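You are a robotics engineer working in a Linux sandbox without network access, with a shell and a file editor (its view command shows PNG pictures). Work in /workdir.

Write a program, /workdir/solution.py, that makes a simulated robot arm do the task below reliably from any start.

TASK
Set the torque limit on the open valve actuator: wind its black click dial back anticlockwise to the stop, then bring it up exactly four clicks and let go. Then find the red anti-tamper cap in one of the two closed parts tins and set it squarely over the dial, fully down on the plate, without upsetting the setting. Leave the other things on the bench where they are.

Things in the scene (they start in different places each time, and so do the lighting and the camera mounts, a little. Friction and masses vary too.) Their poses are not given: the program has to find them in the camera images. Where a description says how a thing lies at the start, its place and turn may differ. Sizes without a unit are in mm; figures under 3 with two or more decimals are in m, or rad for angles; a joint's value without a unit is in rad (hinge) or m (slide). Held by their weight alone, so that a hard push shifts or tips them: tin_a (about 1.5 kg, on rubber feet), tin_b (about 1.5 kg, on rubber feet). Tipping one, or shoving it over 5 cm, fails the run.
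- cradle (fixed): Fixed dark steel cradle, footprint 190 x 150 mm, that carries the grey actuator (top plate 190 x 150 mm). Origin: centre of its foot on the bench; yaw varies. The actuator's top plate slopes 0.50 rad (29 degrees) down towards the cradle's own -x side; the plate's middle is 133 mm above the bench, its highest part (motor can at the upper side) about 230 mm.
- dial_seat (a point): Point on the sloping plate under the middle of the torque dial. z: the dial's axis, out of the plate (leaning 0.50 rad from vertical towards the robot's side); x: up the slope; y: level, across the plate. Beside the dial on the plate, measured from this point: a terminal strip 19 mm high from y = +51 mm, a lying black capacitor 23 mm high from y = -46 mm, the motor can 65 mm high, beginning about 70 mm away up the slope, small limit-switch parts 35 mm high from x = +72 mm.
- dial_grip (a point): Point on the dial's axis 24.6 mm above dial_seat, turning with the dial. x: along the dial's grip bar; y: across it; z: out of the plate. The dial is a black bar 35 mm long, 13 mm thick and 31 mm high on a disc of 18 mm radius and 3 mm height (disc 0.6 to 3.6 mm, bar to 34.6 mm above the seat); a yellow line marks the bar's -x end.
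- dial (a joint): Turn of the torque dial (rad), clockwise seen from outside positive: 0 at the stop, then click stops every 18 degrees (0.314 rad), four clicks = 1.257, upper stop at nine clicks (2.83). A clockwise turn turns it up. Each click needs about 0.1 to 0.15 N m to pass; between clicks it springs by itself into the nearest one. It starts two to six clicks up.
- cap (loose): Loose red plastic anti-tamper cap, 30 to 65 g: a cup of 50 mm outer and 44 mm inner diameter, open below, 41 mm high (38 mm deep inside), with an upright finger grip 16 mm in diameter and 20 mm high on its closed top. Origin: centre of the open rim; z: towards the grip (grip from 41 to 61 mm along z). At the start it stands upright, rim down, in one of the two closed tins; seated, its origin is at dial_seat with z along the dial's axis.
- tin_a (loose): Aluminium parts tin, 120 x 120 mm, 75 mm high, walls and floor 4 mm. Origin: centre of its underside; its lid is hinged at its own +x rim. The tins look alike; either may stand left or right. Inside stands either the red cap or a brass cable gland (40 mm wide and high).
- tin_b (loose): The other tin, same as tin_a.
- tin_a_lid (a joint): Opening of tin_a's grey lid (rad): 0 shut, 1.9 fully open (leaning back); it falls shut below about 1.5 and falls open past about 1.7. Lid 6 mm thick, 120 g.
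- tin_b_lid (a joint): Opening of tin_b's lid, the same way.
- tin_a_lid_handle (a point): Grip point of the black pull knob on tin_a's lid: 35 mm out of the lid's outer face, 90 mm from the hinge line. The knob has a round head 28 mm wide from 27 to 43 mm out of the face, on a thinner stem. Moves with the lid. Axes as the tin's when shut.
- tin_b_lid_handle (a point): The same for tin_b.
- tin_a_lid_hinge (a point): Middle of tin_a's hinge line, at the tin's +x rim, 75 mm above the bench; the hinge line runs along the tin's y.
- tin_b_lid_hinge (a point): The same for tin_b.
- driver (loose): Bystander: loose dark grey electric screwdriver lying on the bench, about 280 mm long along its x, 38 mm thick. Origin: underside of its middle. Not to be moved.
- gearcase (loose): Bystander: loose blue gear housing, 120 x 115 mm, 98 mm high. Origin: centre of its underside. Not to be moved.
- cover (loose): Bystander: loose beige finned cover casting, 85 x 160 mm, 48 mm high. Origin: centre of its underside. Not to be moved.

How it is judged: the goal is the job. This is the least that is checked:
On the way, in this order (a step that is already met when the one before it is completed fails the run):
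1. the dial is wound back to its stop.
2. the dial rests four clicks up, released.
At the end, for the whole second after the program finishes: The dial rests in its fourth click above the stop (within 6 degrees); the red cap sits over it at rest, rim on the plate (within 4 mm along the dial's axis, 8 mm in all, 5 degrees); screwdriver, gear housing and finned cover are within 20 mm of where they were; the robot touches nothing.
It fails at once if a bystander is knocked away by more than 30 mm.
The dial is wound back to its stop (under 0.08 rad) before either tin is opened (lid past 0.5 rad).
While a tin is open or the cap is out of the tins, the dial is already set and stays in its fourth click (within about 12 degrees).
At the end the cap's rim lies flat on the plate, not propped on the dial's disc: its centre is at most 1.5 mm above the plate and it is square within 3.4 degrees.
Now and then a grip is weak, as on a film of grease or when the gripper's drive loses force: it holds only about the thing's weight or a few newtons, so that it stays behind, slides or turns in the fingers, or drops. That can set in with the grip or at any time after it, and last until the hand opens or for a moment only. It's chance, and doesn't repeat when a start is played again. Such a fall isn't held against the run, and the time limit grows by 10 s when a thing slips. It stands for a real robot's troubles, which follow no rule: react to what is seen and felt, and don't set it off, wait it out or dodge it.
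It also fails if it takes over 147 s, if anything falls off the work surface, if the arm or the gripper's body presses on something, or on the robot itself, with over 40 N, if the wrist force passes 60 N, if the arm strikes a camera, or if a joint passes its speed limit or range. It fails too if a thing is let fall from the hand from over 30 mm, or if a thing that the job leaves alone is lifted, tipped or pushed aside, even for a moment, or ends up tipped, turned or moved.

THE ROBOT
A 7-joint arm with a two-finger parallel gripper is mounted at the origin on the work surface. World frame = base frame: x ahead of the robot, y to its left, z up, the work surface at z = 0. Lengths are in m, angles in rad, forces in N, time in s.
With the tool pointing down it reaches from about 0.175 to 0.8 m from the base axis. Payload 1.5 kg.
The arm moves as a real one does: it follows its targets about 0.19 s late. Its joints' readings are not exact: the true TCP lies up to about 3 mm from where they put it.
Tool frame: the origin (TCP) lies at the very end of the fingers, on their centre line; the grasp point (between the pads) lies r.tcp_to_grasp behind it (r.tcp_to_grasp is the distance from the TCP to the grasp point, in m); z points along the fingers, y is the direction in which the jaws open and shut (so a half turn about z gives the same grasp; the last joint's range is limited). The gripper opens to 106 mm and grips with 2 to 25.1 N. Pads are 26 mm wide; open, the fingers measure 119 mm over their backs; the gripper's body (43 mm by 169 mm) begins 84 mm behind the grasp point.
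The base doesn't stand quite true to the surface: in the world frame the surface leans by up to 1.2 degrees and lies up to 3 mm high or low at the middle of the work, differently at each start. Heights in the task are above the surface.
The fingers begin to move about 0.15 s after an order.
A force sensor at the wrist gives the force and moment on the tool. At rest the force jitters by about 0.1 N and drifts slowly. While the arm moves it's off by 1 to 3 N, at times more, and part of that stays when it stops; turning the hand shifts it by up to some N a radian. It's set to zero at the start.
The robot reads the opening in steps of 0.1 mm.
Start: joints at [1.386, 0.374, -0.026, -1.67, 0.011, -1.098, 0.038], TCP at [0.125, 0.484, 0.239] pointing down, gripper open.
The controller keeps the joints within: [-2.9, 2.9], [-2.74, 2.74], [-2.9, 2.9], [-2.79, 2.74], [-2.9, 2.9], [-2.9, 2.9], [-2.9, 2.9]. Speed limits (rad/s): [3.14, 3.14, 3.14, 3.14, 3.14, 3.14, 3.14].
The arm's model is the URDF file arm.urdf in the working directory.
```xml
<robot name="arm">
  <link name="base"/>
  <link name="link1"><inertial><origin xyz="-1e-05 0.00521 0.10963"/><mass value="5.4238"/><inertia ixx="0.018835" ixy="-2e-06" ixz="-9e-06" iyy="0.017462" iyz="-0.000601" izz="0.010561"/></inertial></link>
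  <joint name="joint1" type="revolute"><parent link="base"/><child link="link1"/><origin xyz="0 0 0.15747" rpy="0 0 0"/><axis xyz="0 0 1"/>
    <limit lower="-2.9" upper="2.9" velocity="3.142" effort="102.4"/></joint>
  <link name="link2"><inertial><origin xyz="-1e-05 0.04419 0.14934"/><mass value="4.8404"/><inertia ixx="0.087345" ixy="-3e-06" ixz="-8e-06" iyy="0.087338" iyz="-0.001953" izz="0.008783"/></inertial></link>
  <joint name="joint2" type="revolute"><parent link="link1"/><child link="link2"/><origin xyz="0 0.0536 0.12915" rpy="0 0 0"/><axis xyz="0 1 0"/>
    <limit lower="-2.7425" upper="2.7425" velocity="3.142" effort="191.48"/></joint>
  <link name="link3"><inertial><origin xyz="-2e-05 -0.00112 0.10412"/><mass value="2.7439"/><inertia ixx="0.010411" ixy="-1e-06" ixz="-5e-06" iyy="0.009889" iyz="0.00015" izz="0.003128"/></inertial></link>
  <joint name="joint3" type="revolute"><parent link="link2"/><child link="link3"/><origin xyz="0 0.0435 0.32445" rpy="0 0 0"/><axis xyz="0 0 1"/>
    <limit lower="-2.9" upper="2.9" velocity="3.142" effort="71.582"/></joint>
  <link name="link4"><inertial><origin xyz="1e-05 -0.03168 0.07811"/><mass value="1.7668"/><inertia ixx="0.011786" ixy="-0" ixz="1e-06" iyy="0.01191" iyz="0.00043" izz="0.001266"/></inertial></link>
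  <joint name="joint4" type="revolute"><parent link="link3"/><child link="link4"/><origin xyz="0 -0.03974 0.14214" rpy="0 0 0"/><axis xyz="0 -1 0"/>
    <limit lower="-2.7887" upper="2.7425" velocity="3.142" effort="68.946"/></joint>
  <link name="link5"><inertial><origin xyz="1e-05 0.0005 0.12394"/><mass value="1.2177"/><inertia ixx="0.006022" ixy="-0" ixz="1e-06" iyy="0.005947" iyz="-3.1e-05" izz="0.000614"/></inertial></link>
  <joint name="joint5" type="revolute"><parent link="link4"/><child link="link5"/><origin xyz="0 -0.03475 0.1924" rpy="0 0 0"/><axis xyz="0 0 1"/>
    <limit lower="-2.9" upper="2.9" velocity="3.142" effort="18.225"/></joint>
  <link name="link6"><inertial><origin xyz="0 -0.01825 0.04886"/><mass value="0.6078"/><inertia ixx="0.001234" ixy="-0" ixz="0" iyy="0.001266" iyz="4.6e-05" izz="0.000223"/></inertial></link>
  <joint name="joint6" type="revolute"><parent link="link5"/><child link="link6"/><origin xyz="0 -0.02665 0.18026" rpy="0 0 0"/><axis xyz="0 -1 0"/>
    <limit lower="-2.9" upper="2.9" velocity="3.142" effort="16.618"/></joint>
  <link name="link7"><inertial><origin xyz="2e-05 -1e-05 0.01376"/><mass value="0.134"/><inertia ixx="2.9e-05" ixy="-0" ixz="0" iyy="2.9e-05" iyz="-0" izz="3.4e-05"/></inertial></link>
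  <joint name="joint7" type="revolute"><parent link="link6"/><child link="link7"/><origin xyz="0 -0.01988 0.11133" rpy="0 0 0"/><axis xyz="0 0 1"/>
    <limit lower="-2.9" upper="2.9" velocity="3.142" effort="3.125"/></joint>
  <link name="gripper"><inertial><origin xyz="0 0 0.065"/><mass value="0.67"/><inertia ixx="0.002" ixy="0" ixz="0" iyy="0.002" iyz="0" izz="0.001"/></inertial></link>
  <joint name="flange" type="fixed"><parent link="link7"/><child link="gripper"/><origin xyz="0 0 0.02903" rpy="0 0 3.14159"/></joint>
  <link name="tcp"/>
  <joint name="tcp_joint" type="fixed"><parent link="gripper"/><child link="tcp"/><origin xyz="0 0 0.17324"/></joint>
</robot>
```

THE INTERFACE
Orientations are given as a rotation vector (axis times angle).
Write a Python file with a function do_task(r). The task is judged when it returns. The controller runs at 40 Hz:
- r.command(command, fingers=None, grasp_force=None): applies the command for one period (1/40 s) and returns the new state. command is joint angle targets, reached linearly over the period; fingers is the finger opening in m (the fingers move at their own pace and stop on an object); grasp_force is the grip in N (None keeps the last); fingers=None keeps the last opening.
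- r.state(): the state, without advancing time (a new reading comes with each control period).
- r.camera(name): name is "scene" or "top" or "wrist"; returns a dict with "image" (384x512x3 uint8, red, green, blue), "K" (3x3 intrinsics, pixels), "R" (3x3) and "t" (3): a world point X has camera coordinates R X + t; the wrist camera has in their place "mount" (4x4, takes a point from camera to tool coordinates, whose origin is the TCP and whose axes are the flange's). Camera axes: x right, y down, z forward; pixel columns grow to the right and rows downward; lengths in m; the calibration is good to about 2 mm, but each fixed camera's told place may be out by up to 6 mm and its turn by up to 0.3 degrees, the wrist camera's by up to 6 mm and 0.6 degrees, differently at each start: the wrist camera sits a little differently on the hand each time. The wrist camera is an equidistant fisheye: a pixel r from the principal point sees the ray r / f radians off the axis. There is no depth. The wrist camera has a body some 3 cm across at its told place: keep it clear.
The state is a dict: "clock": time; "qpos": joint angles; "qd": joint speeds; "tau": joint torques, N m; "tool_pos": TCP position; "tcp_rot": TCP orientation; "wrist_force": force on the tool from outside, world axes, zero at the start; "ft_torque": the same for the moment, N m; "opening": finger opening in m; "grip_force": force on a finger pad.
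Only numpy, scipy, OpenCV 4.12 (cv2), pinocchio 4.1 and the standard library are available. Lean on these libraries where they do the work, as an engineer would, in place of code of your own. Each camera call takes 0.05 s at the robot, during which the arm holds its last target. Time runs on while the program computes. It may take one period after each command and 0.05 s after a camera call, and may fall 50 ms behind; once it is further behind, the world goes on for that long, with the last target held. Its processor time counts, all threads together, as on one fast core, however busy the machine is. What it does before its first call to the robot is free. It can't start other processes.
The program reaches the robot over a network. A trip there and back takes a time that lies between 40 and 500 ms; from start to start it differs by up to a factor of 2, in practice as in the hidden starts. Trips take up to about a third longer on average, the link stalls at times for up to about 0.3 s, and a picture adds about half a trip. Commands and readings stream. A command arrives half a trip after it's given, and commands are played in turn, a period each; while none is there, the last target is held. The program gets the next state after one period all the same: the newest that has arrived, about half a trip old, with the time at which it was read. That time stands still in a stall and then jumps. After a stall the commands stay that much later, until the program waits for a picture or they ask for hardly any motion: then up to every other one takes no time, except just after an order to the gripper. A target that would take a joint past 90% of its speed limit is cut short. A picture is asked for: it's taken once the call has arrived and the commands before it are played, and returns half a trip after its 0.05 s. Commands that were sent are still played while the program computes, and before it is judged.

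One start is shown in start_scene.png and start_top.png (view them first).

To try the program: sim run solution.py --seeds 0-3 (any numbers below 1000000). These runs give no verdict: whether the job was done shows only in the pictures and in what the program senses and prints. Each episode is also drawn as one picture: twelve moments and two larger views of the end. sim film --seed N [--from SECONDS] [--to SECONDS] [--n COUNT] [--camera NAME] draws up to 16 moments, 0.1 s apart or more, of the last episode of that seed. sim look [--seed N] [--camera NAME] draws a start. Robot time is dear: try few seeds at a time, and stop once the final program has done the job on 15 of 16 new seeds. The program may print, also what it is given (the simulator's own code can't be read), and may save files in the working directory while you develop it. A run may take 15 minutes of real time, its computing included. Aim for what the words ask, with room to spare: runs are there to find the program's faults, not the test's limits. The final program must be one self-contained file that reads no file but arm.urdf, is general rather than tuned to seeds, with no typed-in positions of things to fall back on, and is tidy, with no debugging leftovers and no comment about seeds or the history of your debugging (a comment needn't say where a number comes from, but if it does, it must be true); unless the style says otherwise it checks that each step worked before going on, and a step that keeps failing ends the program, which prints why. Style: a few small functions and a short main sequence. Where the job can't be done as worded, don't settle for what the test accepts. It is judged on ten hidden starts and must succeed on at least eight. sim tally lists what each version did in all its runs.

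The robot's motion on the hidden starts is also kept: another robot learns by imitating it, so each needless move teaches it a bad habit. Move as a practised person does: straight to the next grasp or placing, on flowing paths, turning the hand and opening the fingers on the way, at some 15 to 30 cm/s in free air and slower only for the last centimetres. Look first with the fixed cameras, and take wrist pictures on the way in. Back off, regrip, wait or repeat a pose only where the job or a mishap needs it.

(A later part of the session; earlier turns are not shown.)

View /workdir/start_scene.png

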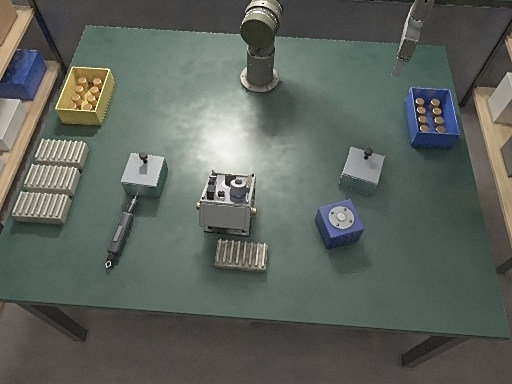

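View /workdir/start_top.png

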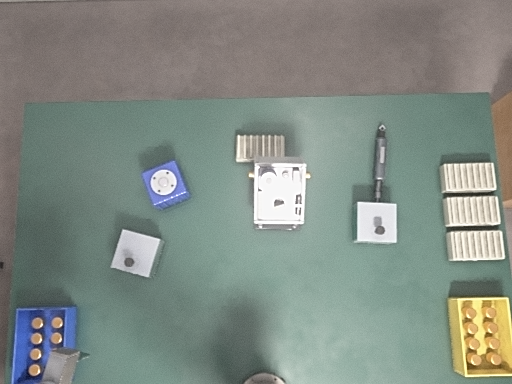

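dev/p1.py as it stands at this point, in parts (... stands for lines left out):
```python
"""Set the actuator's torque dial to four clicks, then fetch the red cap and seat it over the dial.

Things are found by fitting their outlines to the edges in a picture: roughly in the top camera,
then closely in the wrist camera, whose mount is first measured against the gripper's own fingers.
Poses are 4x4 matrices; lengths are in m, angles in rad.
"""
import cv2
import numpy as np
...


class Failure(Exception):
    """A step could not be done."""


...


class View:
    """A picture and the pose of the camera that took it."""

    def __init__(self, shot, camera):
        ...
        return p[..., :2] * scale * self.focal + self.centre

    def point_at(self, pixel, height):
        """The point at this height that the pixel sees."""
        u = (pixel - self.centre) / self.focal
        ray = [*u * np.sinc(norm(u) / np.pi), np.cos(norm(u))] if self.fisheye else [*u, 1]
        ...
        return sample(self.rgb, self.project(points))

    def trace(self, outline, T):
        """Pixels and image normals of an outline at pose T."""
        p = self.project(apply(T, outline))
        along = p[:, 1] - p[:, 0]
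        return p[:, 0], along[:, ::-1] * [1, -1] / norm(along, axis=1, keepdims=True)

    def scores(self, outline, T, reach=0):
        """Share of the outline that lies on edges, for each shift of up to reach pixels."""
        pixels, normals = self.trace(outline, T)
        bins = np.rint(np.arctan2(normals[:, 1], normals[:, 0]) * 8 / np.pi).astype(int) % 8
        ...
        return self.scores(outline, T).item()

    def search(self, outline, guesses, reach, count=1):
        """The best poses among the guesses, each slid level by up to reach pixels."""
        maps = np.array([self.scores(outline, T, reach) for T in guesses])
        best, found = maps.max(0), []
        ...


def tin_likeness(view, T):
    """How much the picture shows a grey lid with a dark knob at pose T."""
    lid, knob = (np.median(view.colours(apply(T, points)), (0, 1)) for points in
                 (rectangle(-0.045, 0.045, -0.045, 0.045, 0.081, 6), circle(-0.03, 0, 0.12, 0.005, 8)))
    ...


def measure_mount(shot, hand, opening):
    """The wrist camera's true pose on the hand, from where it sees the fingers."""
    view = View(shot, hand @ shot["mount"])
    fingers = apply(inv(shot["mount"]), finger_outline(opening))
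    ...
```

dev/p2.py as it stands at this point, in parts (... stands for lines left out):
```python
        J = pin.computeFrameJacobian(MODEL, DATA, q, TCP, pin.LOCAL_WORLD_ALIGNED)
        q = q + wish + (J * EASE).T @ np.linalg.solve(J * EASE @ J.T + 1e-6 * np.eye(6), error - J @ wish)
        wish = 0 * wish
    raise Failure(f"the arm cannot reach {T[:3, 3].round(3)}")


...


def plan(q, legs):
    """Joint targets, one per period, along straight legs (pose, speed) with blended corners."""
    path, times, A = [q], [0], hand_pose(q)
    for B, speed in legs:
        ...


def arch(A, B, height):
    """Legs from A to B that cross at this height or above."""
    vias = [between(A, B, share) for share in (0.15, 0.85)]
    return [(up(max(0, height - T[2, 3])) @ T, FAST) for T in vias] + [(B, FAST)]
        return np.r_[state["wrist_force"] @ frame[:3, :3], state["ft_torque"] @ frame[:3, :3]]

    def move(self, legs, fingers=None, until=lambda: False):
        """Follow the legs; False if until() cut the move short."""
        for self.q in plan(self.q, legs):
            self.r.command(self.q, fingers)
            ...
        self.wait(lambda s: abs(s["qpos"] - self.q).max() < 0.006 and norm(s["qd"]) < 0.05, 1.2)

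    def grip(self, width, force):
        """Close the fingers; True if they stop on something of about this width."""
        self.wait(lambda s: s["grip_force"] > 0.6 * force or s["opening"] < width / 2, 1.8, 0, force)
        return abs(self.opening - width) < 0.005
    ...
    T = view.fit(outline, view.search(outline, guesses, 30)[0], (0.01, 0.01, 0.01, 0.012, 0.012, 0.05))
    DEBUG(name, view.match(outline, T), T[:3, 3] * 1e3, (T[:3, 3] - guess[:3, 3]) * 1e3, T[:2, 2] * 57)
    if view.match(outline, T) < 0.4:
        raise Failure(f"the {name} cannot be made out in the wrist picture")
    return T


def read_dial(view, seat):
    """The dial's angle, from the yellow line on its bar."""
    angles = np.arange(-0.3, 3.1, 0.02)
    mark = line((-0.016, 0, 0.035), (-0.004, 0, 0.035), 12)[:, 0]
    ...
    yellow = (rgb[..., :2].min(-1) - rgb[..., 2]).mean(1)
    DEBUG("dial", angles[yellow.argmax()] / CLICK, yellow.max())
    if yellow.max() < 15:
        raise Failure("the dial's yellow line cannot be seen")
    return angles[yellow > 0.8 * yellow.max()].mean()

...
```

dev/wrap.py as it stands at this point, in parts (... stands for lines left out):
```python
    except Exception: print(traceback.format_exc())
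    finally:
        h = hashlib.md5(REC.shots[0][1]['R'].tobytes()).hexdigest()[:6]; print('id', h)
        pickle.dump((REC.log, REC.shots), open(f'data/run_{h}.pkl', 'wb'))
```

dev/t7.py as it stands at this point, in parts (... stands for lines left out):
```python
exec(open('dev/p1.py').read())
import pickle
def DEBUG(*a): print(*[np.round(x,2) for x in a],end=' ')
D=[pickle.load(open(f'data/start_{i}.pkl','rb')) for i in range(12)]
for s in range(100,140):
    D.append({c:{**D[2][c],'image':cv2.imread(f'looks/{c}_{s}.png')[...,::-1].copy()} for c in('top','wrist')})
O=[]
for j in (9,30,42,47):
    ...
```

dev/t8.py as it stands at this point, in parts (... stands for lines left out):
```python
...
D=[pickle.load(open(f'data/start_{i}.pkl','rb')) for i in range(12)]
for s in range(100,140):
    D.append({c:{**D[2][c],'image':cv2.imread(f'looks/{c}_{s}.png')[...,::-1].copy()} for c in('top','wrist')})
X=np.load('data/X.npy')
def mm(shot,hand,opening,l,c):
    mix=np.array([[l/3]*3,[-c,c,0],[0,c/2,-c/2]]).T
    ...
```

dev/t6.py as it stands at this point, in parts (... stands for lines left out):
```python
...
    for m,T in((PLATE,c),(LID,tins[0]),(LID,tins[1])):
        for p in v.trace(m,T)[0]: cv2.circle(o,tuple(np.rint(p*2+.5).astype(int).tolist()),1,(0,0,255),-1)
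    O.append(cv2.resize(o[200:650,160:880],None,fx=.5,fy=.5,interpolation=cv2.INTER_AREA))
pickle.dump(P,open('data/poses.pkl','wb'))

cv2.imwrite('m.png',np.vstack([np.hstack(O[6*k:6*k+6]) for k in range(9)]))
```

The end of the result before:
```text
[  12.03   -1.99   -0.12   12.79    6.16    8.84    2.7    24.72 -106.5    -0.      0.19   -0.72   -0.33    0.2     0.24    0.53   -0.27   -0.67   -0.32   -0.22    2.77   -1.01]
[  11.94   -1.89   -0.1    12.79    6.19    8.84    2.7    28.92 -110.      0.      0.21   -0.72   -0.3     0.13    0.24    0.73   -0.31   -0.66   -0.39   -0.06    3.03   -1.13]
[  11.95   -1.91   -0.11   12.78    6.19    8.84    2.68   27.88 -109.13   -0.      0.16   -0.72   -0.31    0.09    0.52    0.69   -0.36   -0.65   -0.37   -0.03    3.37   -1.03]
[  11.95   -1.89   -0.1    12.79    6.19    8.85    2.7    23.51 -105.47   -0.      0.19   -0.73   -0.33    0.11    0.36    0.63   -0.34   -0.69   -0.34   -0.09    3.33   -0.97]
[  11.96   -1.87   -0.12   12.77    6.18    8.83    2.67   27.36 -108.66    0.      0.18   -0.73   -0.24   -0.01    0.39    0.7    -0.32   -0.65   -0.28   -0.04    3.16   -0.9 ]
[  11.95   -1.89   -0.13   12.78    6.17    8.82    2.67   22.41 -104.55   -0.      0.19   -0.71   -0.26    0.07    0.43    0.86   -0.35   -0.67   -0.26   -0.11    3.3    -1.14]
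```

```bash
cd /workdir; cat > solution.py <<'E'
"""Set the actuator's torque dial to four clicks, then fetch the red cap and seat it over the dial.

Things are found by fitting their outlines to the edges in a picture: roughly with the fixed
cameras, then closely with the wrist camera, whose mount is first measured against the fingers.
Poses are 4x4 matrices; lengths are in m, angles in rad, forces in N.
"""
import cv2
import numpy as np
import pinocchio as pin
from numpy.linalg import inv, norm
from scipy.optimize import least_squares

cv2.setNumThreads(1)


class Failure(Exception):
    """A step could not be done."""


# ---------------------------------------------------------------- geometry

def pose(xyz=(0, 0, 0), rot=(0, 0, 0)):
    T = np.eye(4)
    T[:3, :3], T[:3, 3] = pin.exp3(np.array(rot, float)), xyz
    return T


def up(z):
    return pose((0, 0, z))


def yaw(angle):
    return pose(rot=(0, 0, angle))


def pitch(angle):
    return pose(rot=(0, angle, 0))


def apply(T, points):
    return np.asarray(points) @ T[:3, :3].T + T[:3, 3]


def turn(A, B):
    """Rotation vector from pose A to pose B, in world axes."""
    return pin.log3(B[:3, :3] @ A[:3, :3].T)


def gap(A, B):
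    """Level distance between two poses."""
    return norm(A[:2, 3] - B[:2, 3])


def grid(*axes):
    return np.stack(np.meshgrid(*axes), -1).reshape(-1, len(axes))


# An outline is an array of edge samples: each is a point and a second point just along the edge.
def line(a, b, n):
    return a + ((np.arange(n)[:, None] + 0.5) / n + [0, 1e-3])[..., None] * np.subtract(b, a)


def circle(x, y, z, radius, n):
    a = 2 * np.pi * np.arange(n)[:, None] / n + [0, 1e-3]
    return np.stack([x + radius * np.cos(a), y + radius * np.sin(a), np.full(a.shape, z)], -1)


def rectangle(x0, x1, y0, y1, z, n):
    corners = [(x0, y0, z), (x1, y0, z), (x1, y1, z), (x0, y1, z)]
    return np.vstack([line(corners[i - 1], corners[i], n) for i in range(4)])


# The actuator, in the cradle's frame.
SEAT = up(0.133) @ pitch(-0.5) @ pose((-0.03, 0, 0))
HOUSING = apply(SEAT, np.vstack([
    rectangle(-0.065, 0.125, -0.075, 0.075, 0.0055, 14),      # rim
    circle(0.088, 0.034, 0.0636, 0.0106, 12),                 # motor hub
    rectangle(0.072, 0.112, -0.057, -0.0355, 0.0317, 3)]))    # limit switch
DIAL = apply(SEAT, np.vstack([circle(0, 0, 0, 0.0285, 24), circle(0, 0, 0.0036, 0.0177, 16)]))
SCREWS = apply(SEAT, np.vstack([circle(0.0121 * k, 0.0583, 0.0182, 0.0032, 6) for k in range(-3, 4)]))
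ACTUATOR, CAPPED_ACTUATOR = np.vstack([HOUSING, DIAL, SCREWS]), np.vstack([HOUSING, SCREWS])

# A shut tin, in its own frame.
HINGE = pose((0.06, 0, 0.075))
LID_EDGE = rectangle(-0.06, 0.06, -0.06, 0.06, 0.081, 12)
KNOB_EDGE = circle(-0.03, 0, 0.122, 0.0138, 24)
LID = np.vstack([LID_EDGE, KNOB_EDGE])

# Points on the fingers, gripper body, camera and wrist, in the tool frame.
HAND = np.vstack([grid([-0.013, 0.013], [-0.026, 0.026], np.linspace(-0.08, 0, 9)),
                  grid([-0.022, 0.022], np.linspace(-0.085, 0.085, 7), [-0.095, -0.13, -0.17]),
                  grid([0.057, 0.097], [-0.007, 0.033], [-0.133, -0.173]),
                  grid([-0.04, 0.04], [-0.04, 0.04], [-0.21, -0.26, -0.31])])


def swung(tin, angle):
    """The tin's frame, carried along with its lid."""
    return tin @ HINGE @ pitch(angle) @ inv(HINGE)


def finger_outline(opening):
    """The edges of the gripper that the wrist camera sees, in the tool frame."""
    finger = np.vstack([line((-0.011, -0.0001, -0.0054), (0.010, -0.0001, -0.0054), 12),
                        line((-0.012, -0.0001, -0.0085), (-0.012, -0.0001, -0.0515), 12),
                        line((0.0128, 0.0062, -0.0035), (0.0128, 0.0088, -0.0635), 16),
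                        line((-0.0128, 0.0027, -0.0635), (-0.0128, 0.0027, -0.0785), 5)])
    finger[..., 1] += opening / 2
    body = line((0.0224, -0.025, -0.10805), (0.0224, 0.05, -0.10805), 30)
    return np.vstack([body, finger, finger * [1, -1, 1]])


def cap_outline(view, cap):
    """The edges of the cap's cup and grip that face the camera, in the cap's frame."""
    eye, edges = apply(inv(cap), view.camera[:3, 3]), []
    off_axis, bearing = norm(eye[:2]), np.arctan2(eye[1], eye[0])
    for radius, z0, z1, n in ((0.025, 0, 0.041, 36), (0.008, 0.041, 0.061, 14)):
        for z, facing in ((z0, eye[2] < 0 == z0), (z1, eye[2] > z1)):
            ring = circle(0, 0, z, radius, n)
            edges.append(ring if facing else ring[ring[:, 0, :2] @ eye[:2] > radius ** 2])
        if off_axis > 0.3 * norm(eye):
            count = int(250 * (z1 - z0) * off_axis / norm(eye))
            edges += [apply(yaw(bearing + side * np.arccos(radius / off_axis)),
                            line((radius, 0, z0), (radius, 0, z1), count)) for side in (-1, 1)]
    return np.vstack(edges)


class Bench:
    """Where the cradle and the tins stand, and how far each lid is open."""

    def __init__(self, cradle, tins):
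        self.cradle, self.tins, self.lids = cradle, tins, [0, 0]

    @property
    def seat(self):
        return self.cradle @ SEAT

    def floor(self, T):
        """Height of the bench, or of a tin's floor, under pose T."""
        nearest = min([self.cradle, *self.tins], key=lambda thing: gap(thing, T))
        return nearest[2, 3] + (0.004 if gap(nearest, T) < 0.06 else 0)

    def clearance(self, hand):
        """Least distance from the hand to the bench, the actuator and the tins."""
        boxes = [(self.seat, (-0.065, -0.075, -0.1), (0.125, 0.075, 0.02)),
                 (self.seat, (0.06, -0.06, 0), (0.12, 0.065, 0.065))]
        for tin, angle in zip(self.tins, self.lids):
            boxes.append((swung(tin, angle), (-0.06, -0.06, 0.075), (0.06, 0.06, 0.081)))
            boxes += [(tin @ yaw(k * np.pi / 2), (0.056, -0.06, 0), (0.06, 0.06, 0.075)) for k in range(4)]
        points = apply(hand, HAND)
        least = points[:, 2].min() - self.floor(hand)
        for T, low, high in boxes:
            p = (points - T[:3, 3]) @ T[:3, :3]
            least = min(least, norm(p - np.clip(p, low, high), axis=1).min())
        return least


# ---------------------------------------------------------------- vision

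CONTRAST = np.array([[0.4, 0.4, 0.4], [-3, 3, 0], [0, 1.5, -1.5]])   # brightness and stressed hues


def sample(image, pixels):
    return cv2.remap(image, np.float32(pixels), None, cv2.INTER_CUBIC, borderMode=cv2.BORDER_REPLICATE)


def edge_maps(image):
    """How clearly each pixel shows an edge, from 0 to 1, for eight directions of its normal."""
    gx, gy = (cv2.Sobel(image, -1, *order, scale=1 / 8) for order in ((1, 0), (0, 1)))
    xx, xy, yy = (cv2.transform(g, np.ones((1, 3))) for g in (gx * gx, gx * gy, gy * gy))
    slope = [np.sqrt(abs(c * c * xx + 2 * c * s * xy + s * s * yy))
             for c, s in np.float32([(np.cos(a), np.sin(a)) for a in np.arange(8) * np.pi / 8])]
    return np.array([cv2.GaussianBlur(np.clip((slope[k] - slope[k - 4]) / 10, 0, 1), (0, 0), 0.8)
                     for k in range(8)])


class View:
    """A picture and the pose of the camera that took it."""

    def __init__(self, shot, camera):
        self.camera, self.fisheye = camera, "mount" in shot
        self.focal, self.centre = np.diag(shot["K"])[:2], shot["K"][:2, 2]
        self.rgb = cv2.GaussianBlur(np.float32(shot["image"]), (0, 0), 0.7)
        self.image = cv2.transform(self.rgb, CONTRAST)
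        self.edges = edge_maps(self.image)

    def project(self, points):
        p = apply(inv(self.camera), points)
        side = norm(p[..., :2], axis=-1, keepdims=True) + 1e-12
        scale = np.arctan2(side, p[..., 2:]) / side if self.fisheye else 1 / p[..., 2:]
        return p[..., :2] * scale * self.focal + self.centre

    def point_at(self, pixel, height):
        """The point at this height that the pixel sees."""
        u = (pixel - self.centre) / self.focal
        ray = [*u * np.sinc(norm(u) / np.pi), np.cos(norm(u))] if self.fisheye else [*u, 1]
        ray, eye = self.camera[:3, :3] @ ray, self.camera[:3, 3]
        return eye + ray * (height - eye[2]) / ray[2]

    def colours(self, points):
        return sample(self.rgb, self.project(points))

    def trace(self, outline, T):
        """Pixels and image normals of an outline at pose T."""
        p = self.project(apply(T, outline))
        along = p[:, 1] - p[:, 0]
        return p[:, 0], along[:, ::-1] * [1, -1] / norm(along, axis=1, keepdims=True)

    def scores(self, outline, T, reach):
        """Share of the outline that lies on edges, for each shift of up to reach pixels."""
        pixels, normals = self.trace(outline, T)
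        bins = np.rint(np.arctan2(normals[:, 1], normals[:, 0]) * 8 / np.pi).astype(int) % 8
        size = 2 * reach + 1
        total = np.zeros((size, size), np.float32)
        for (u, v), k in zip((np.rint(pixels).astype(int) - reach).tolist(), bins):
            patch = self.edges[k, max(v, 0):max(v + size, 0), max(u, 0):max(u + size, 0)]
            total[max(-v, 0):, max(-u, 0):][:patch.shape[0], :patch.shape[1]] += patch
        return total / len(pixels)

    def match(self, outline, T, reach=0):
        return self.scores(outline, T, reach).max()

    def search(self, outline, guesses, reach, count=1):
        """The best poses among the guesses, each slid level by up to reach pixels."""
        maps = np.array([self.scores(outline, T, reach) for T in guesses])
        best, found = maps.max(0), []
        for _ in range(count):
            u, v = cv2.minMaxLoc(best)[3]
            cv2.circle(best, (u, v), 6, 0, -1)
            T = guesses[maps[:, v, u].argmax()]
            middle = apply(T, outline.mean((0, 1)))
            moved = self.point_at(self.project(middle) + (u - reach, v - reach), middle[2])
            found.append(pose(moved - middle) @ T)
        return found

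    def fit(self, outline, start, spread, reaches=(4, 3, 2, 1.5)):
        """Pull an outline onto the nearest edges; spread is the doubt in start's six freedoms."""
        def at(x):
            return start @ pose(*(x * spread).reshape(2, 3))

        def misfit(x):
            off = ((self.project(apply(at(x), outline[:, 0])) - targets) * normals).sum(1)
            return np.r_[weights * np.arcsinh(off * 4 / reach), x]

        x = np.zeros(6)
        for reach in reaches:
            pixels, normals = self.trace(outline, at(x))
            steps = np.arange(-reach - 0.5, reach + 0.6, 0.25)
            profile = sample(self.image, pixels[:, None] + steps[:, None] * normals[:, None])
            slope, steps = norm(profile[:, 4:] - profile[:, :-4], axis=2), steps[2:-2]
            peak = (slope * np.exp(-0.5 * (steps / reach) ** 2)).argmax(1)
            weights = np.clip(slope.max(1) / 15, 0, 1) * (abs(steps[peak]) < reach)
            targets = pixels + steps[peak, None] * normals
            x = least_squares(misfit, x, method="lm", ftol=1e-3).x
        return at(x)

    def red_spot(self):
        """The pixel in the middle of the cap, or None if nothing that large is red."""
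        red, green, blue = cv2.split(self.rgb)
        mask = np.float32(red - green - 1.5 * abs(green - blue) > 0.15 * red + 8)
        blur = 0.014 * self.focal[0] / self.camera[2, 3]
        _, share, _, pixel = cv2.minMaxLoc(cv2.GaussianBlur(mask, (0, 0), blur))
        return np.array(pixel) if share > 0.45 else None


def fixed_view(r, name):
    shot = r.camera(name)
    return View(shot, inv(np.vstack([np.c_[shot["R"], shot["t"]], [0, 0, 0, 1]])))


def tin_likeness(view, T):
    """How much the picture shows a grey lid with a dark knob at pose T."""
    patches = rectangle(-0.045, 0.045, -0.045, 0.045, 0.081, 6), circle(-0.03, 0, 0.12, 0.005, 8)
    lid, knob = (np.median(view.colours(apply(T, points)), (0, 1)) for points in patches)
    return np.clip((lid.min() - knob.max()) / (lid.max() + 1), 0.05, 0.3) * view.match(LID, T, 3) ** 3


def survey(top, scene):
    """Find the cradle and the two tins with the fixed cameras."""
    def candidates(outline, angles, count):
        middle = pose(top.point_at(top.centre, 0))
        found = top.search(outline, [middle @ yaw(a) for a in angles], 190, count)
        return [top.fit(outline, T, (0.02, 0.02, 0, 0, 0, 0.1), (2, 1.5)) for T in found]

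    def likeness(T):
        return tin_likeness(top, T) + tin_likeness(scene, T)

    plate = np.vstack([HOUSING, DIAL])
    found = [max(candidates(plate, np.arange(-0.8, 0.81, 0.05), 3), key=lambda T: top.match(plate, T))]
    squares = candidates(LID_EDGE, np.arange(0, np.pi / 2, 0.07), 24)
    for T in sorted((T @ yaw(k * np.pi / 2) for T in squares for k in range(4)), key=likeness)[::-1]:
        if all(gap(T, other) > 0.12 for other in found):
            found.append(T)
    if top.match(plate, found[0]) < 0.4 or len(found) < 3 or likeness(found[2]) < 0.05:
        raise Failure("the fixed cameras do not show the actuator and both tins")
    return Bench(found[0], found[1:3])


def measure_mount(shot, hand, opening):
    """The wrist camera's true pose on the hand, from where it sees the fingers."""
    view = View(shot, hand @ shot["mount"])
    fingers = apply(inv(shot["mount"]), finger_outline(opening))
    across, along = np.linspace(-0.006, 0.006, 7), np.linspace(-0.003, 0.009, 7)
    guesses = [view.camera @ pose(shift) for shift in grid(across, across, -along)]
    seen = view.fit(fingers, view.search(fingers, guesses, 3)[0], (0.004,) * 3 + (0.005,) * 3)
    if view.match(fingers, seen) < 0.5:
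        raise Failure("the wrist camera does not show the fingers")
    return shot["mount"] @ inv(seen) @ view.camera


def locate(view, outline, guess, name, reach=30):
    """The exact pose of a thing that stands on the bench near guess."""
    guesses = [up(z) @ guess @ yaw(a) for z, a in grid(np.linspace(-0.01, 0.01, 7), (-0.04, 0, 0.04))]
    T = view.fit(outline, view.search(outline, guesses, reach)[0], (0.01, 0.01, 0.01, 0.012, 0.012, 0.05))
    if view.match(outline, T) < 0.3:
        raise Failure(f"the {name} cannot be made out in the wrist picture")
    return T


def read_dial(view, seat):
    """The dial's angle, from the yellow line on its bar."""
    angles = np.arange(-0.3, 3.1, 0.02)
    mark = line((-0.016, 0, 0.035), (-0.004, 0, 0.035), 12)[:, 0]
    rgb = view.colours([apply(seat @ yaw(-a), mark) for a in angles])
    yellow = (rgb[..., :2].min(-1) - rgb[..., 2]).mean(1)
    if yellow.max() < 10:
        raise Failure("the dial's yellow line cannot be seen")
    return angles[yellow > 0.8 * yellow.max()].mean()


def read_lid(view, tin):
    """The lid's angle: shut if its knob shows there, else where its free edges do."""
    edges = np.vstack([line((-0.06, -0.06, 0.075), (-0.06, 0.06, 0.075), 20)]
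                      + [line((-0.06, y, 0.075), (0.04, y, 0.075), 12) for y in (-0.06, 0.06)])
    matches = {a: view.match(edges, swung(tin, a), 5) for a in np.linspace(1.4, 1.9, 26)}
    matches[0] = view.match(KNOB_EDGE, tin, 8)
    return max(matches, key=matches.get)


def fit_cap(view, guesses, reach, spread):
    """The cap's pose near the best of the guesses, and how well it matches the picture."""
    T = max(guesses, key=lambda T: view.match(cap_outline(view, T), T, reach))
    T = view.search(cap_outline(view, T), [T], reach)[0]
    T = view.fit(cap_outline(view, T), T, spread)
    return T, view.match(cap_outline(view, T), T)


def locate_cap(view, bench):
    """The pose of the loose cap: upright as a rule, but it may have fallen any way."""
    pixel = view.red_spot()
    if pixel is None:
        raise Failure("the cap is not in the wrist picture")

    def lying(height, tilt, count=32):
        middle = pose(view.point_at(pixel, height))
        return [middle @ yaw(2 * np.pi * k / count) @ pitch(tilt) @ up(-0.025) for k in range(count)]

    floor = bench.floor(pose(view.point_at(pixel, 0.03)))
    fits = [fit_cap(view, lying(floor + 0.025, 0, 1), 12, (0.01, 0.01, 0.001, 0, 0, 0))]
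    if fits[0][1] < 0.75:
        rests = [(floor + 0.025, np.pi / 2), (floor + 0.03, 2.28)]
        fits += [fit_cap(view, lying(*rest), 12, (0.002, 0.01, 0.01, 0.1, 0.02, 0)) for rest in rests]
        if gap(pose(view.point_at(pixel, 0.14)), bench.cradle) < 0.12:
            for tilt in (0.25, 0.5, 0.8, 1.2, 1.6):
                guesses = [T for z in np.arange(0.12, 0.2, 0.015) for T in lying(floor + z, tilt, 20)]
                fits.append(fit_cap(view, guesses, 12, (0.01, 0.01, 0.01, 0.15, 0.15, 0)))
    cap, match = max(fits, key=lambda fit: fit[1])
    if match < 0.4:
        raise Failure("cannot tell how the cap lies")
    return cap


def locate_held_cap(view, hand, grasp):
    """The hand's pose in the cap's frame; between the pads the cap can only slide and swing."""
    pivot = hand @ inv(grasp) @ up(0.053)
    spread = (0.002, 0.0005, 0.002, 0.003, 0.02, 0)
    fits = [fit_cap(view, [pivot @ up(-0.053)], 2, spread)]
    if fits[0][1] < 0.6:
        slips = grid(np.linspace(-0.009, 0.009, 7), (-0.009, -0.004, 0, 0.004), np.linspace(-0.8, 0.8, 21))
        guesses = [pivot @ pose((x, 0, z)) @ pitch(swing) @ up(-0.053) for x, z, swing in slips]
        fits.append(fit_cap(view, guesses, 2, spread))
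    return inv(max(fits, key=lambda fit: fit[1])[0]) @ hand


def is_seated(view, seat):
    cap, match = fit_cap(view, [seat], 6, (0.004, 0.004, 0.002, 0.03, 0.03, 0))
    placed = inv(seat) @ cap
    return match > 0.5 and norm(placed[:2, 3]) < 0.006 and placed[2, 3] < 0.003 and norm(placed[:2, 2]) < 0.06


# ---------------------------------------------------------------- motion

PERIOD = 1 / 40
FAST, NEAR, CREEP = 0.28, 0.10, 0.008                         # m/s
TURN_RATE, JOINT_RATE = 1.2, 1.6                              # rad/s
DOWN = pose(rot=(np.pi, 0, 0))                                # fingers along -z, camera towards +x
MODEL = pin.buildModelFromUrdf("arm.urdf")
DATA, TCP = MODEL.createData(), MODEL.getFrameId("tcp")
SPARE = np.array([0, 0, 1, 0, 1, 0, 0])                       # joints that are best kept near zero
EASE = np.array([1, 1, 1, 1, 0.3, 1, 1])                      # keeps a straight wrist from flipping


def hand_pose(q):
    pin.framesForwardKinematics(MODEL, DATA, np.array(q))
    return DATA.oMf[TCP].homogeneous


def solve_joints(T, q, relax):
    """Joints near q that reach T, with the spare joints eased towards zero by the share relax."""
    q = q - relax * SPARE * q
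    for _ in range(20):
        now = hand_pose(q)
        error = np.r_[T[:3, 3] - now[:3, 3], turn(now, T)]
        if norm(error) < 5e-5 and all(abs(q) < MODEL.upperPositionLimit - 0.03):
            return q
        J = pin.computeFrameJacobian(MODEL, DATA, q, TCP, pin.LOCAL_WORLD_ALIGNED)
        q = q + (J * EASE).T @ np.linalg.solve(J * EASE @ J.T + 1e-6 * np.eye(6), error)
    raise Failure(f"the arm cannot reach {T[:3, 3].round(3)}")


def between(A, B, share):
    T = pose(rot=share * turn(A, B)) @ A
    T[:3, 3] = A[:3, 3] + share * (B[:3, 3] - A[:3, 3])
    return T


def plan(q, legs):
    """Joint targets, one per period, along straight legs (pose, speed) with blended corners."""
    path, times, A = [q], [0], hand_pose(q)
    for B, speed in legs:
        length = norm(B[:3, 3] - A[:3, 3])
        duration = max(length / speed, norm(turn(A, B)) / TURN_RATE)
        n = int(duration / (2 * PERIOD)) + 1
        for k in range(1, n + 1):
            path.append(solve_joints(between(A, B, k / n), path[-1], 10 * length / n))
            times.append(times[-1] + max(duration / n, abs(path[-1] - path[-2]).max() / JOINT_RATE))
        A = B
    window = np.hanning(18)
    ticks = np.arange(-16 * PERIOD, times[-1] + 17 * PERIOD, PERIOD)
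    return np.array([np.convolve(np.interp(ticks, times, joint), window / window.sum(), "valid")
                     for joint in np.transpose(path)]).T


def effort(q, legs):
    """Joint travel along the legs, plus a charge for ending twisted; infinite if out of reach."""
    try:
        path = plan(q, legs)
    except Failure:
        return np.inf
    travel = norm(np.diff(path, axis=0) * [1, 1, 1, 1, 1, 1, 0.5], axis=1).sum()
    return travel + norm(SPARE * path[-1]) + 5 * np.maximum(abs(path[-1]) - 2.4, 0).sum()


def arch(A, B, height):
    """Legs from A to B that cross at this height or above."""
    vias = [between(A, B, share) for share in (0.15, 0.85)]
    return [(up(max(0, height - T[2, 3])) @ T, FAST) for T in vias] + [(B, FAST)]


class Arm:
    """The robot, with its last joint targets and its wrist camera's measured mount."""

    def __init__(self, r):
        self.r, self.q = r, np.array(r.state()["qpos"])
        self.mount = measure_mount(r.camera("wrist"), self.target, self.opening)

    @property
    def target(self):
        return hand_pose(self.q)

    @property
    def actual(self):
        return hand_pose(self.r.state()["qpos"])

    @property
    def opening(self):
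        return self.r.state()["opening"]

    def load(self, frame):
        """Force along and moment about the z axis of frame, on the hand."""
        state = self.r.state()
        return np.array([state["wrist_force"], state["ft_torque"]]) @ frame[:3, 2]

    def move(self, legs, fingers=None, until=lambda: False):
        """Follow the legs; False if until() cut the move short."""
        for self.q in plan(self.q, legs):
            self.r.command(self.q, fingers)
            if until():
                return False
        return True

    def hold(self, seconds, fingers=None, force=None, until=lambda: False):
        """Stay for at most this long; True as soon as until() holds."""
        for _ in range(round(seconds / PERIOD)):
            self.r.command(self.q, fingers, force)
            if until():
                return True
        return False

    def arrived(self):
        state = self.r.state()
        return abs(state["qpos"] - self.q).max() < 0.03 and norm(state["qd"]) < 0.08

    def grip(self, width, force):
        """Close the fingers; True if they stop on something of about this width."""
        self.hold(1.6, 0, force, lambda: self.r.state()["grip_force"] > 0.6 * force
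                  and self.opening < width + 0.002 or self.opening < width / 2)
        return abs(self.opening - width) < 0.005

    def look(self):
        self.hold(0.2)
        shot = self.r.camera("wrist")
        return View(shot, self.actual @ self.mount)


# ---------------------------------------------------------------- the dial

TRIES = 4
CLICK = np.pi / 10
SETTING = 4 * CLICK
DIAL_HOVER, DIAL_GRIP = 0.08, 0.013                           # fingertips above the plate


def at_dial(seat, height, angle):
    return seat @ up(height) @ yaw(-angle) @ DOWN


def wind_back(arm, seat, idle_moment):
    """Turn the gripped dial into its stop; True if the stop is felt with the bar still square."""
    arm.move([(at_dial(seat, DIAL_GRIP, -0.07), NEAR)])
    return arm.hold(1.5, until=lambda: arm.arrived() and arm.opening < 0.016
                    and idle_moment - arm.load(seat)[1] > 0.25)


def set_dial(arm, bench):
    """Wind the dial to its stop, bring it up four clicks, let go and read it."""
    arm.move([(at_dial(bench.seat, DIAL_HOVER, SETTING), FAST)], fingers=0.045)
    wound = False
    for tries_left in range(TRIES, -1, -1):
        view = arm.look()
        bench.cradle = locate(view, ACTUATOR, bench.cradle, "actuator")
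        seat, idle_moment = bench.seat, arm.load(bench.seat)[1]
        clicks = round(read_dial(view, seat) / CLICK)
        if wound and clicks == 4:
            return
        if not tries_left:
            raise Failure(f"the dial stays at click {clicks}" if wound else "the dial's stop is not felt")
        arm.move([(at_dial(seat, 0.04, clicks * CLICK), FAST), (at_dial(seat, DIAL_GRIP, clicks * CLICK), NEAR)])
        if arm.grip(0.013, 18):
            wound = wound or wind_back(arm, seat, idle_moment)
            if wound:
                arm.move([(at_dial(seat, DIAL_GRIP, SETTING + 0.02), NEAR)])
        arm.hold(0.2, fingers=0.045)
        arm.move([(arm.target @ up(-0.03), NEAR), (at_dial(seat, DIAL_HOVER, SETTING), FAST)])


# ---------------------------------------------------------------- the tins

LID_OPEN = 1.86
TRAVEL_HEIGHT = 0.26                                          # fingertips clear of motor can and lids


def over_tin(tin, x=-0.03, z=0.18):
    return tin @ pose((x, 0, z)) @ pitch(-0.08) @ DOWN


def swing_lid(arm, tin, angle):
    """Lead the lid open by its knob, which pivots between the pads, and come back over the tin."""
    far = norm(apply(tin, (0.125, 0, 0))[:2])
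    lean = np.clip((far - 0.74) / 0.3, 0, 0.17)               # keeps a far tin within reach

    def at_knob(a):
        knob = apply(swung(np.eye(4), a), (-0.03, 0, 0.116))
        return tin @ pose(knob) @ pitch(-lean) @ up(-0.013) @ DOWN

    over_lid = [(over_tin(tin, 0.06, 0.225), FAST)]
    drop = 0.085 if angle else 0.03
    arm.move((over_lid if angle else []) + [(up(drop) @ at_knob(angle), FAST), (at_knob(angle), NEAR)])
    if arm.grip(0.028, 5):
        arm.move([(at_knob(a), 0.13) for a in np.linspace(angle, LID_OPEN, 16)[1:]],
                 until=lambda: arm.opening < 0.01)
    arm.hold(0.2, fingers=0.05)
    x = apply(inv(tin), arm.target[:3, 3])[0]
    clear = pose(tin[:3, :3] @ (0.008, 0, 0.225 - apply(inv(tin), arm.target[:3, 3])[2])) @ arm.target
    arm.move([(clear, FAST)] + (over_lid if x > 0.06 else []) + [(over_tin(tin), FAST)])


def open_tin(arm, bench, i):
    """Open tin i and return a view into it."""
    arm.move(arch(arm.target, over_tin(bench.tins[i]), TRAVEL_HEIGHT), fingers=0.05)
    view = arm.look()
    for _ in range(TRIES):
        if bench.lids[i] == 0:
            bench.tins[i] = locate(view, LID, bench.tins[i], "tin")
        swing_lid(arm, bench.tins[i], bench.lids[i])
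        view = arm.look()
        bench.lids[i] = read_lid(view, bench.tins[i])
        if bench.lids[i] > 1.72:
            return view
    raise Failure("a lid does not stay open")


def search_tins(arm, bench):
    """Open the tins, the nearer first, until the cap shows; returns that view."""
    for i in np.argsort([gap(tin, arm.target) for tin in bench.tins]):
        view = open_tin(arm, bench, i)
        if view.red_spot() is not None:
            return view
    raise Failure("the cap is in neither tin")


# ---------------------------------------------------------------- the cap

CAP_HOVER = 0.052                                             # rim above the plate, clear of the bar
CAP_FORCE = 10                                                # light enough to slide when pressed


def cap_grasp(lean):
    """The hand's pose in the cap's frame, leaning off its axis, with the fingertips off the cup."""
    return up(0.056) @ pitch(-lean) @ up(-0.011 + 0.008 * abs(np.sin(lean))) @ DOWN


def crowding(bench, hand):
    """A charge for passing within 15 mm of anything."""
    return 400 * max(0, 0.015 - bench.clearance(hand))


def pick_cap(arm, bench, cap):
    """Grip the cap as squarely as its surroundings allow; returns the grasp, or None if it missed."""
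    def route(hand):
        return [(hand @ up(-0.07), FAST), (hand @ up(-0.02), FAST), (hand, NEAR)]

    ahead = inv(cap) @ arm.target
    spins = np.arctan2(ahead[1, 0], ahead[0, 0]) + np.arange(16) * np.pi / 8
    options = [(cap @ yaw(spin) @ cap_grasp(lean), lean)
               for spin, lean in grid(spins, (0, 0.08, 0.16, 0.25, 0.4, 0.7, 0.95, 1.15, -0.4, -0.7, -0.95, -1.15))]
    options = sorted(((crowding(bench, hand) + 3 * abs(lean) + norm(turn(arm.target, hand)), hand, lean)
                      for hand, lean in options if hand[2, 2] < -0.7), key=lambda option: option[0])
    for _, hand, lean in options:
        if bench.clearance(hand) > 0.003 and effort(arm.q, route(hand)) < np.inf:
            arm.move(route(hand), fingers=0.04)
            if arm.grip(0.016, CAP_FORCE):
                return cap_grasp(lean)
            arm.hold(0.2, fingers=0.04)
            arm.move([(hand @ up(-0.07), NEAR)])
            return None
    raise Failure("the cap lies so that its grip cannot be reached")


def carry_cap(arm, bench, grasp):
    """Bring the cap above the dial; returns its turn about the dial's axis, or None if it fell."""
    start = arm.target
    lifted = up(0.1) @ start

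    def route(spin):
        hover = bench.seat @ yaw(spin) @ up(CAP_HOVER) @ grasp
        if gap(start, bench.seat) < 0.06:
            return [(start @ inv(grasp) @ up(0.04) @ grasp, NEAR), (hover, NEAR)]
        return [(up(0.015) @ start, NEAR), (lifted, FAST)] + arch(lifted, hover, TRAVEL_HEIGHT + 0.03)

    def cost(spin):
        seated = bench.seat @ yaw(spin) @ grasp
        return effort(arm.q, route(spin) + [(seated, FAST)]) + crowding(bench, seated)

    spin = min(np.arange(14) * np.pi / 7, key=cost)
    return spin if arm.move(route(spin), until=lambda: arm.opening < 0.01) else None


def lower_cap(arm, bench, grasp, spin):
    """Line the cap up by sight and lower it until the plate is felt; False if it slipped out."""
    for _ in range(TRIES):
        view = arm.look()
        if arm.opening < 0.01:
            return False
        bench.cradle = locate(view, CAPPED_ACTUATOR, bench.cradle, "actuator", 8)
        grasp = locate_held_cap(view, view.camera @ inv(arm.mount), grasp)
        seat = bench.seat @ yaw(spin)
        idle = arm.load(seat)[0]

        def at(height):
            return seat @ up(height) @ grasp

        def touching():
            return arm.load(seat)[0] - idle > 5

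        # Creep while the rim passes the top of the bar, and again over the disc.
        legs = [(at(0.045), NEAR), (at(0.036), NEAR), (at(0.03), CREEP), (at(0.005), 0.06), (at(-0.0015), CREEP)]
        if arm.move(legs, until=touching) and not arm.hold(1, until=touching):
            arm.move([(at(-0.004), CREEP)], until=touching)
            arm.hold(0.7, until=touching)
        if (inv(seat) @ arm.actual @ inv(grasp))[2, 3] < 0.0025:
            return True
        arm.move([(at(CAP_HOVER), NEAR)])
    raise Failure("the cap keeps catching on the dial")


def look_for_cap(arm, bench):
    """Find a fallen cap with any camera and return a wrist view from above it."""
    def sighting():
        for take in (arm.look, lambda: fixed_view(arm.r, "top"), lambda: fixed_view(arm.r, "scene")):
            view = take()
            pixel = view.red_spot()
            if pixel is not None:
                raised = pose(view.point_at(pixel, 0.14))
                on_plate = abs(apply(inv(bench.cradle), raised[:3, 3])[:2]).max() < 0.08
                return raised if on_plate else pose(view.point_at(pixel, 0.03))
        return None

    def above(T, height):
        facing = yaw(np.arctan2(T[1, 3], T[0, 3]))
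        return pose((*T[:2, 3], height)) @ facing @ pose((-0.03, 0, 0)) @ pitch(-0.1) @ DOWN

    spot = sighting()
    if spot is None:
        arm.move(arch(arm.target, above(pose(0.6 * arm.target[:3, 3]), 0.35), TRAVEL_HEIGHT))
        spot = sighting()
    if spot is None:
        raise Failure("the fallen cap is nowhere to be seen")
    arm.move(arch(arm.target, above(spot, 0.25 if gap(spot, bench.cradle) < 0.16 else 0.21), TRAVEL_HEIGHT), fingers=0.07)
    return arm.look()


def seat_cap(arm, bench, view):
    """Take the cap that the view shows, set it over the dial, let go and check it."""
    for _ in range(TRIES):
        grasp = pick_cap(arm, bench, locate_cap(view, bench))
        spin = None if grasp is None else carry_cap(arm, bench, grasp)
        if spin is not None and lower_cap(arm, bench, grasp, spin):
            arm.hold(0.2, fingers=0.045)
            arm.move([(bench.seat @ up(0.055) @ inv(bench.seat) @ arm.target, NEAR)])
            view = arm.look()
            bench.cradle = locate(view, CAPPED_ACTUATOR, bench.cradle, "actuator", 8)
            if is_seated(view, bench.seat):
                return
        view = look_for_cap(arm, bench)
    raise Failure("the cap could not be seated")


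def do_task(r):
    try:
        bench = survey(fixed_view(r, "top"), fixed_view(r, "scene"))
        arm = Arm(r)
        set_dial(arm, bench)
        view = search_tins(arm, bench)
        seat_cap(arm, bench, view)
        print("Done: the dial is at four clicks and the cap is seated.")
    except Failure as why:
        print(f"Stopped: {why}.")
E
cat > dev/wrap.py <<'E'


import pickle, hashlib, traceback
_task = do_task
DROP = None
class Rec:
    def __init__(s, r): s.r, s.log, s.shots, s.tcp_to_grasp, s.hook = r, [], [], r.tcp_to_grasp, None
    def state(s): return s.r.state()
    def command(s, q, f=None, g=None):
        if s.hook: f, g = s.hook(q, f, g)
        st = s.r.command(q, f, g); s.log.append((np.array(q), f, g, st)); return st
    def camera(s, n):
        c = s.r.camera(n); s.shots.append((n, c, s.r.state())); return c
CALLS = []
def DEBUG(*a):
    print(round(REC.state()['clock'], 1), *[x if isinstance(x, str) else np.round(x, 2) for x in a])
def spy(name, show):
    f = globals()[name]
    def g(*a, **k):
        o = f(*a, **k); DEBUG(name, *show(o, *a)); return o
    globals()[name] = g
mm = lambda T: T[:3, 3] * 1e3
tilt = lambda T: np.degrees(T[:2, 2])
spy('locate', lambda o, v, ol, g, n, *a: (n, v.match(ol, o), mm(o), 'moved', mm(o @ SEAT) - mm(g @ SEAT), tilt(o)))
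spy('read_dial', lambda o, *a: (o / CLICK,))
spy('read_lid', lambda o, v, t: (o, v.match(KNOB_EDGE, t, 8)))
spy('wind_back', lambda o, arm, s, i: (str(o), i - arm.load(s)[1], arm.opening * 1e3))
_fc = fit_cap
def fit_cap(view, guesses, reach, spread):
    o = _fc(view, guesses, reach, spread); CALLS.append((len(REC.shots) - 1, view.camera, o[0]))
    e = inv(guesses[0]) @ o[0]
    DEBUG('  fit_cap', o[1], *((mm(e), tilt(e)) if len(guesses) == 1 else (mm(o[0]), o[0][:3, 2]))); return o
spy('locate_cap', lambda o, v, b: (mm(o), min([mm(inv(t) @ o) for t in b.tins], key=norm)))
spy('pick_cap', lambda o, arm, b, c: ('miss',) if o is None else ('lean', np.arcsin(o[0, 2]), 'clear', b.clearance(arm.target) * 1e3, 'dz', mm(arm.actual)[2] - mm(arm.target)[2], arm.opening * 1e3))
spy('carry_cap', lambda o, arm, *a: (str(o), arm.q))
_lh = locate_held_cap
def locate_held_cap(*a):
    global G; G = _lh(*a); return G
spy('lower_cap', lambda o, arm, b, g, s: (str(o), mm(inv(b.seat) @ arm.actual @ inv(G)) if o else '', arm.load(b.seat)))
spy('is_seated', lambda o, *a: (str(o),))
def do_task(r):
    global REC
    np.set_printoptions(suppress=True, linewidth=200)
    REC = Rec(r)
    try: _task(REC)
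    except Exception: print(traceback.format_exc())
    finally:
        h = hashlib.md5(REC.shots[0][1]['R'].tobytes()).hexdigest()[:6]; print('id', h)
        pickle.dump((REC.log, REC.shots), open(f'data/run_{h}.pkl', 'wb')); pickle.dump(CALLS, open(f'data/calls_{h}.pkl', 'wb'))
E
cat > dev/t13.py <<'E'
import sys;sys.path.insert(0,'.')
from solution import *
import pickle,time
np.set_printoptions(precision=2,suppress=True,linewidth=200)
D=[pickle.load(open(f'data/start_{i}.pkl','rb')) for i in range(12)]
for s in range(100,140): D.append({c:{**D[2][c],'image':cv2.imread(f'looks/{c}_{s}.png')[...,::-1].copy()} for c in('top','wrist')})
X=np.load('data/X.npy');E=[]
for d,x in zip(D,X):
    M=measure_mount(d['wrist'],DOWN,.1059);E.append(apply(M@inv(d['wrist']['mount']@pose(x[:3],x[3:])),[0,0,.06])*1e3-[0,0,60])
print(np.mean(E,0),np.std(E,0),np.abs(E-np.mean(E,0)).max(0))
# kinematic dry run
class Fake(Arm):
    def __init__(s): s.q=np.array([1.386,0.374,-0.026,-1.67,0.011,-1.098,0.038]);s.Q=[]
    def move(s,legs,fingers=None,until=None): p=plan(s.q,legs);s.q=p[-1];s.Q.append(p);return True
    def hold(s,*a,**k): return True
    def grip(s,*a): return True
P=pickle.load(open('data/poses.pkl','rb'));W=[];A=[];rng=np.random.default_rng(0)
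for j,(c,a,b) in enumerate(P):
  for n in(1,2):
    arm=Fake();B=Bench(c,sorted([a,b],key=lambda T:gap(T,c)));s=B.seat
    try:
        arm.move([(at_dial(s,.08,SETTING),FAST)]);arm.move([(at_dial(s,.04,1.88),FAST),(at_dial(s,.013,1.88),NEAR)]);arm.move([(at_dial(s,.013,-.07),NEAR)]);arm.move([(at_dial(s,.013,SETTING),NEAR)]);arm.move([(at_dial(s,.08,SETTING),FAST)])
        cl=[]
        for i in range(n):
            t=B.tins[i];arm.move(arch(arm.target,over_tin(t),TRAVEL_HEIGHT));cl.append(min(B.clearance(hand_pose(q)) for q in arm.Q[-1][::3]));swing_lid(arm,t,0);B.lids[i]=1.9
        c2=min(B.clearance(hand_pose(q)) for q in arm.Q[-1])
        t0=time.time();g=pick_cap(arm,B,t@pose((*rng.uniform(-.015,.015,2),.004)));t1=time.time();c3=min(B.clearance(hand_pose(q)) for q in arm.Q[-1]);sp=carry_cap(arm,B,g);t2=time.time()
        c4=min(B.clearance(hand_pose(q)) for q in arm.Q[-1][::2])
        import solution;H0=solution.HAND;solution.HAND=apply(inv(g),np.vstack([circle(0,0,z,.025,12)[:,0] for z in(0,.02,.04)]));c5=min(B.clearance(hand_pose(q)) for q in arm.Q[-1][20::2]);solution.HAND=H0
        arm.move([(s@yaw(sp)@g,NEAR)])
    except Failure as e: print(j,n,e,arm.q);continue
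    Q=np.vstack(arm.Q);A.append(Q);W.append([min(cl)*1e3,c2*1e3,c3*1e3,c4*1e3,c5*1e3,np.arcsin(g[0,2]),t1-t0,t2-t1,len(Q)/40,abs(np.diff(Q,axis=0)).max()*40,abs(arm.q[2]),abs(arm.q[4]),abs(arm.q[6]),(sp+np.pi)%(2*np.pi)-np.pi])
A=np.vstack(A);print(A.min(0),A.max(0),np.percentile(W,[0,5,50,95,100],axis=0),sep='\n')
E
python3 dev/t13.py
```

```text
[ 0.54  0.07 -1.99] [0.4  0.4  2.22] [1.6  1.74 4.32]
[-1.14 -0.13 -0.87 -2.48 -0.51 -1.44 -2.54]
[ 1.56  1.03  0.73 -0.58  1.29  0.18  2.66]
[[25.77  1.71 14.26 14.26 11.58  0.08  0.03  0.06 17.93  1.08  0.    0.    0.02 -3.14]
 [32.25  5.38 14.68 14.68 15.66  0.08  0.03  0.06 18.18  1.13  0.02  0.01  0.47 -2.69]
 [34.66  7.49 17.35 17.35 18.62  0.16  0.04  0.08 22.14  1.42  0.14  0.12  1.53 -1.35]
 [34.67  7.49 24.08 24.08 25.68  0.25  0.04  0.09 26.77  1.6   0.51  0.51  2.41  2.24]
 [34.67  7.49 26.55 26.55 28.23  0.25  0.04  0.1  27.8   1.6   0.62  1.29  2.54  2.69]]
```

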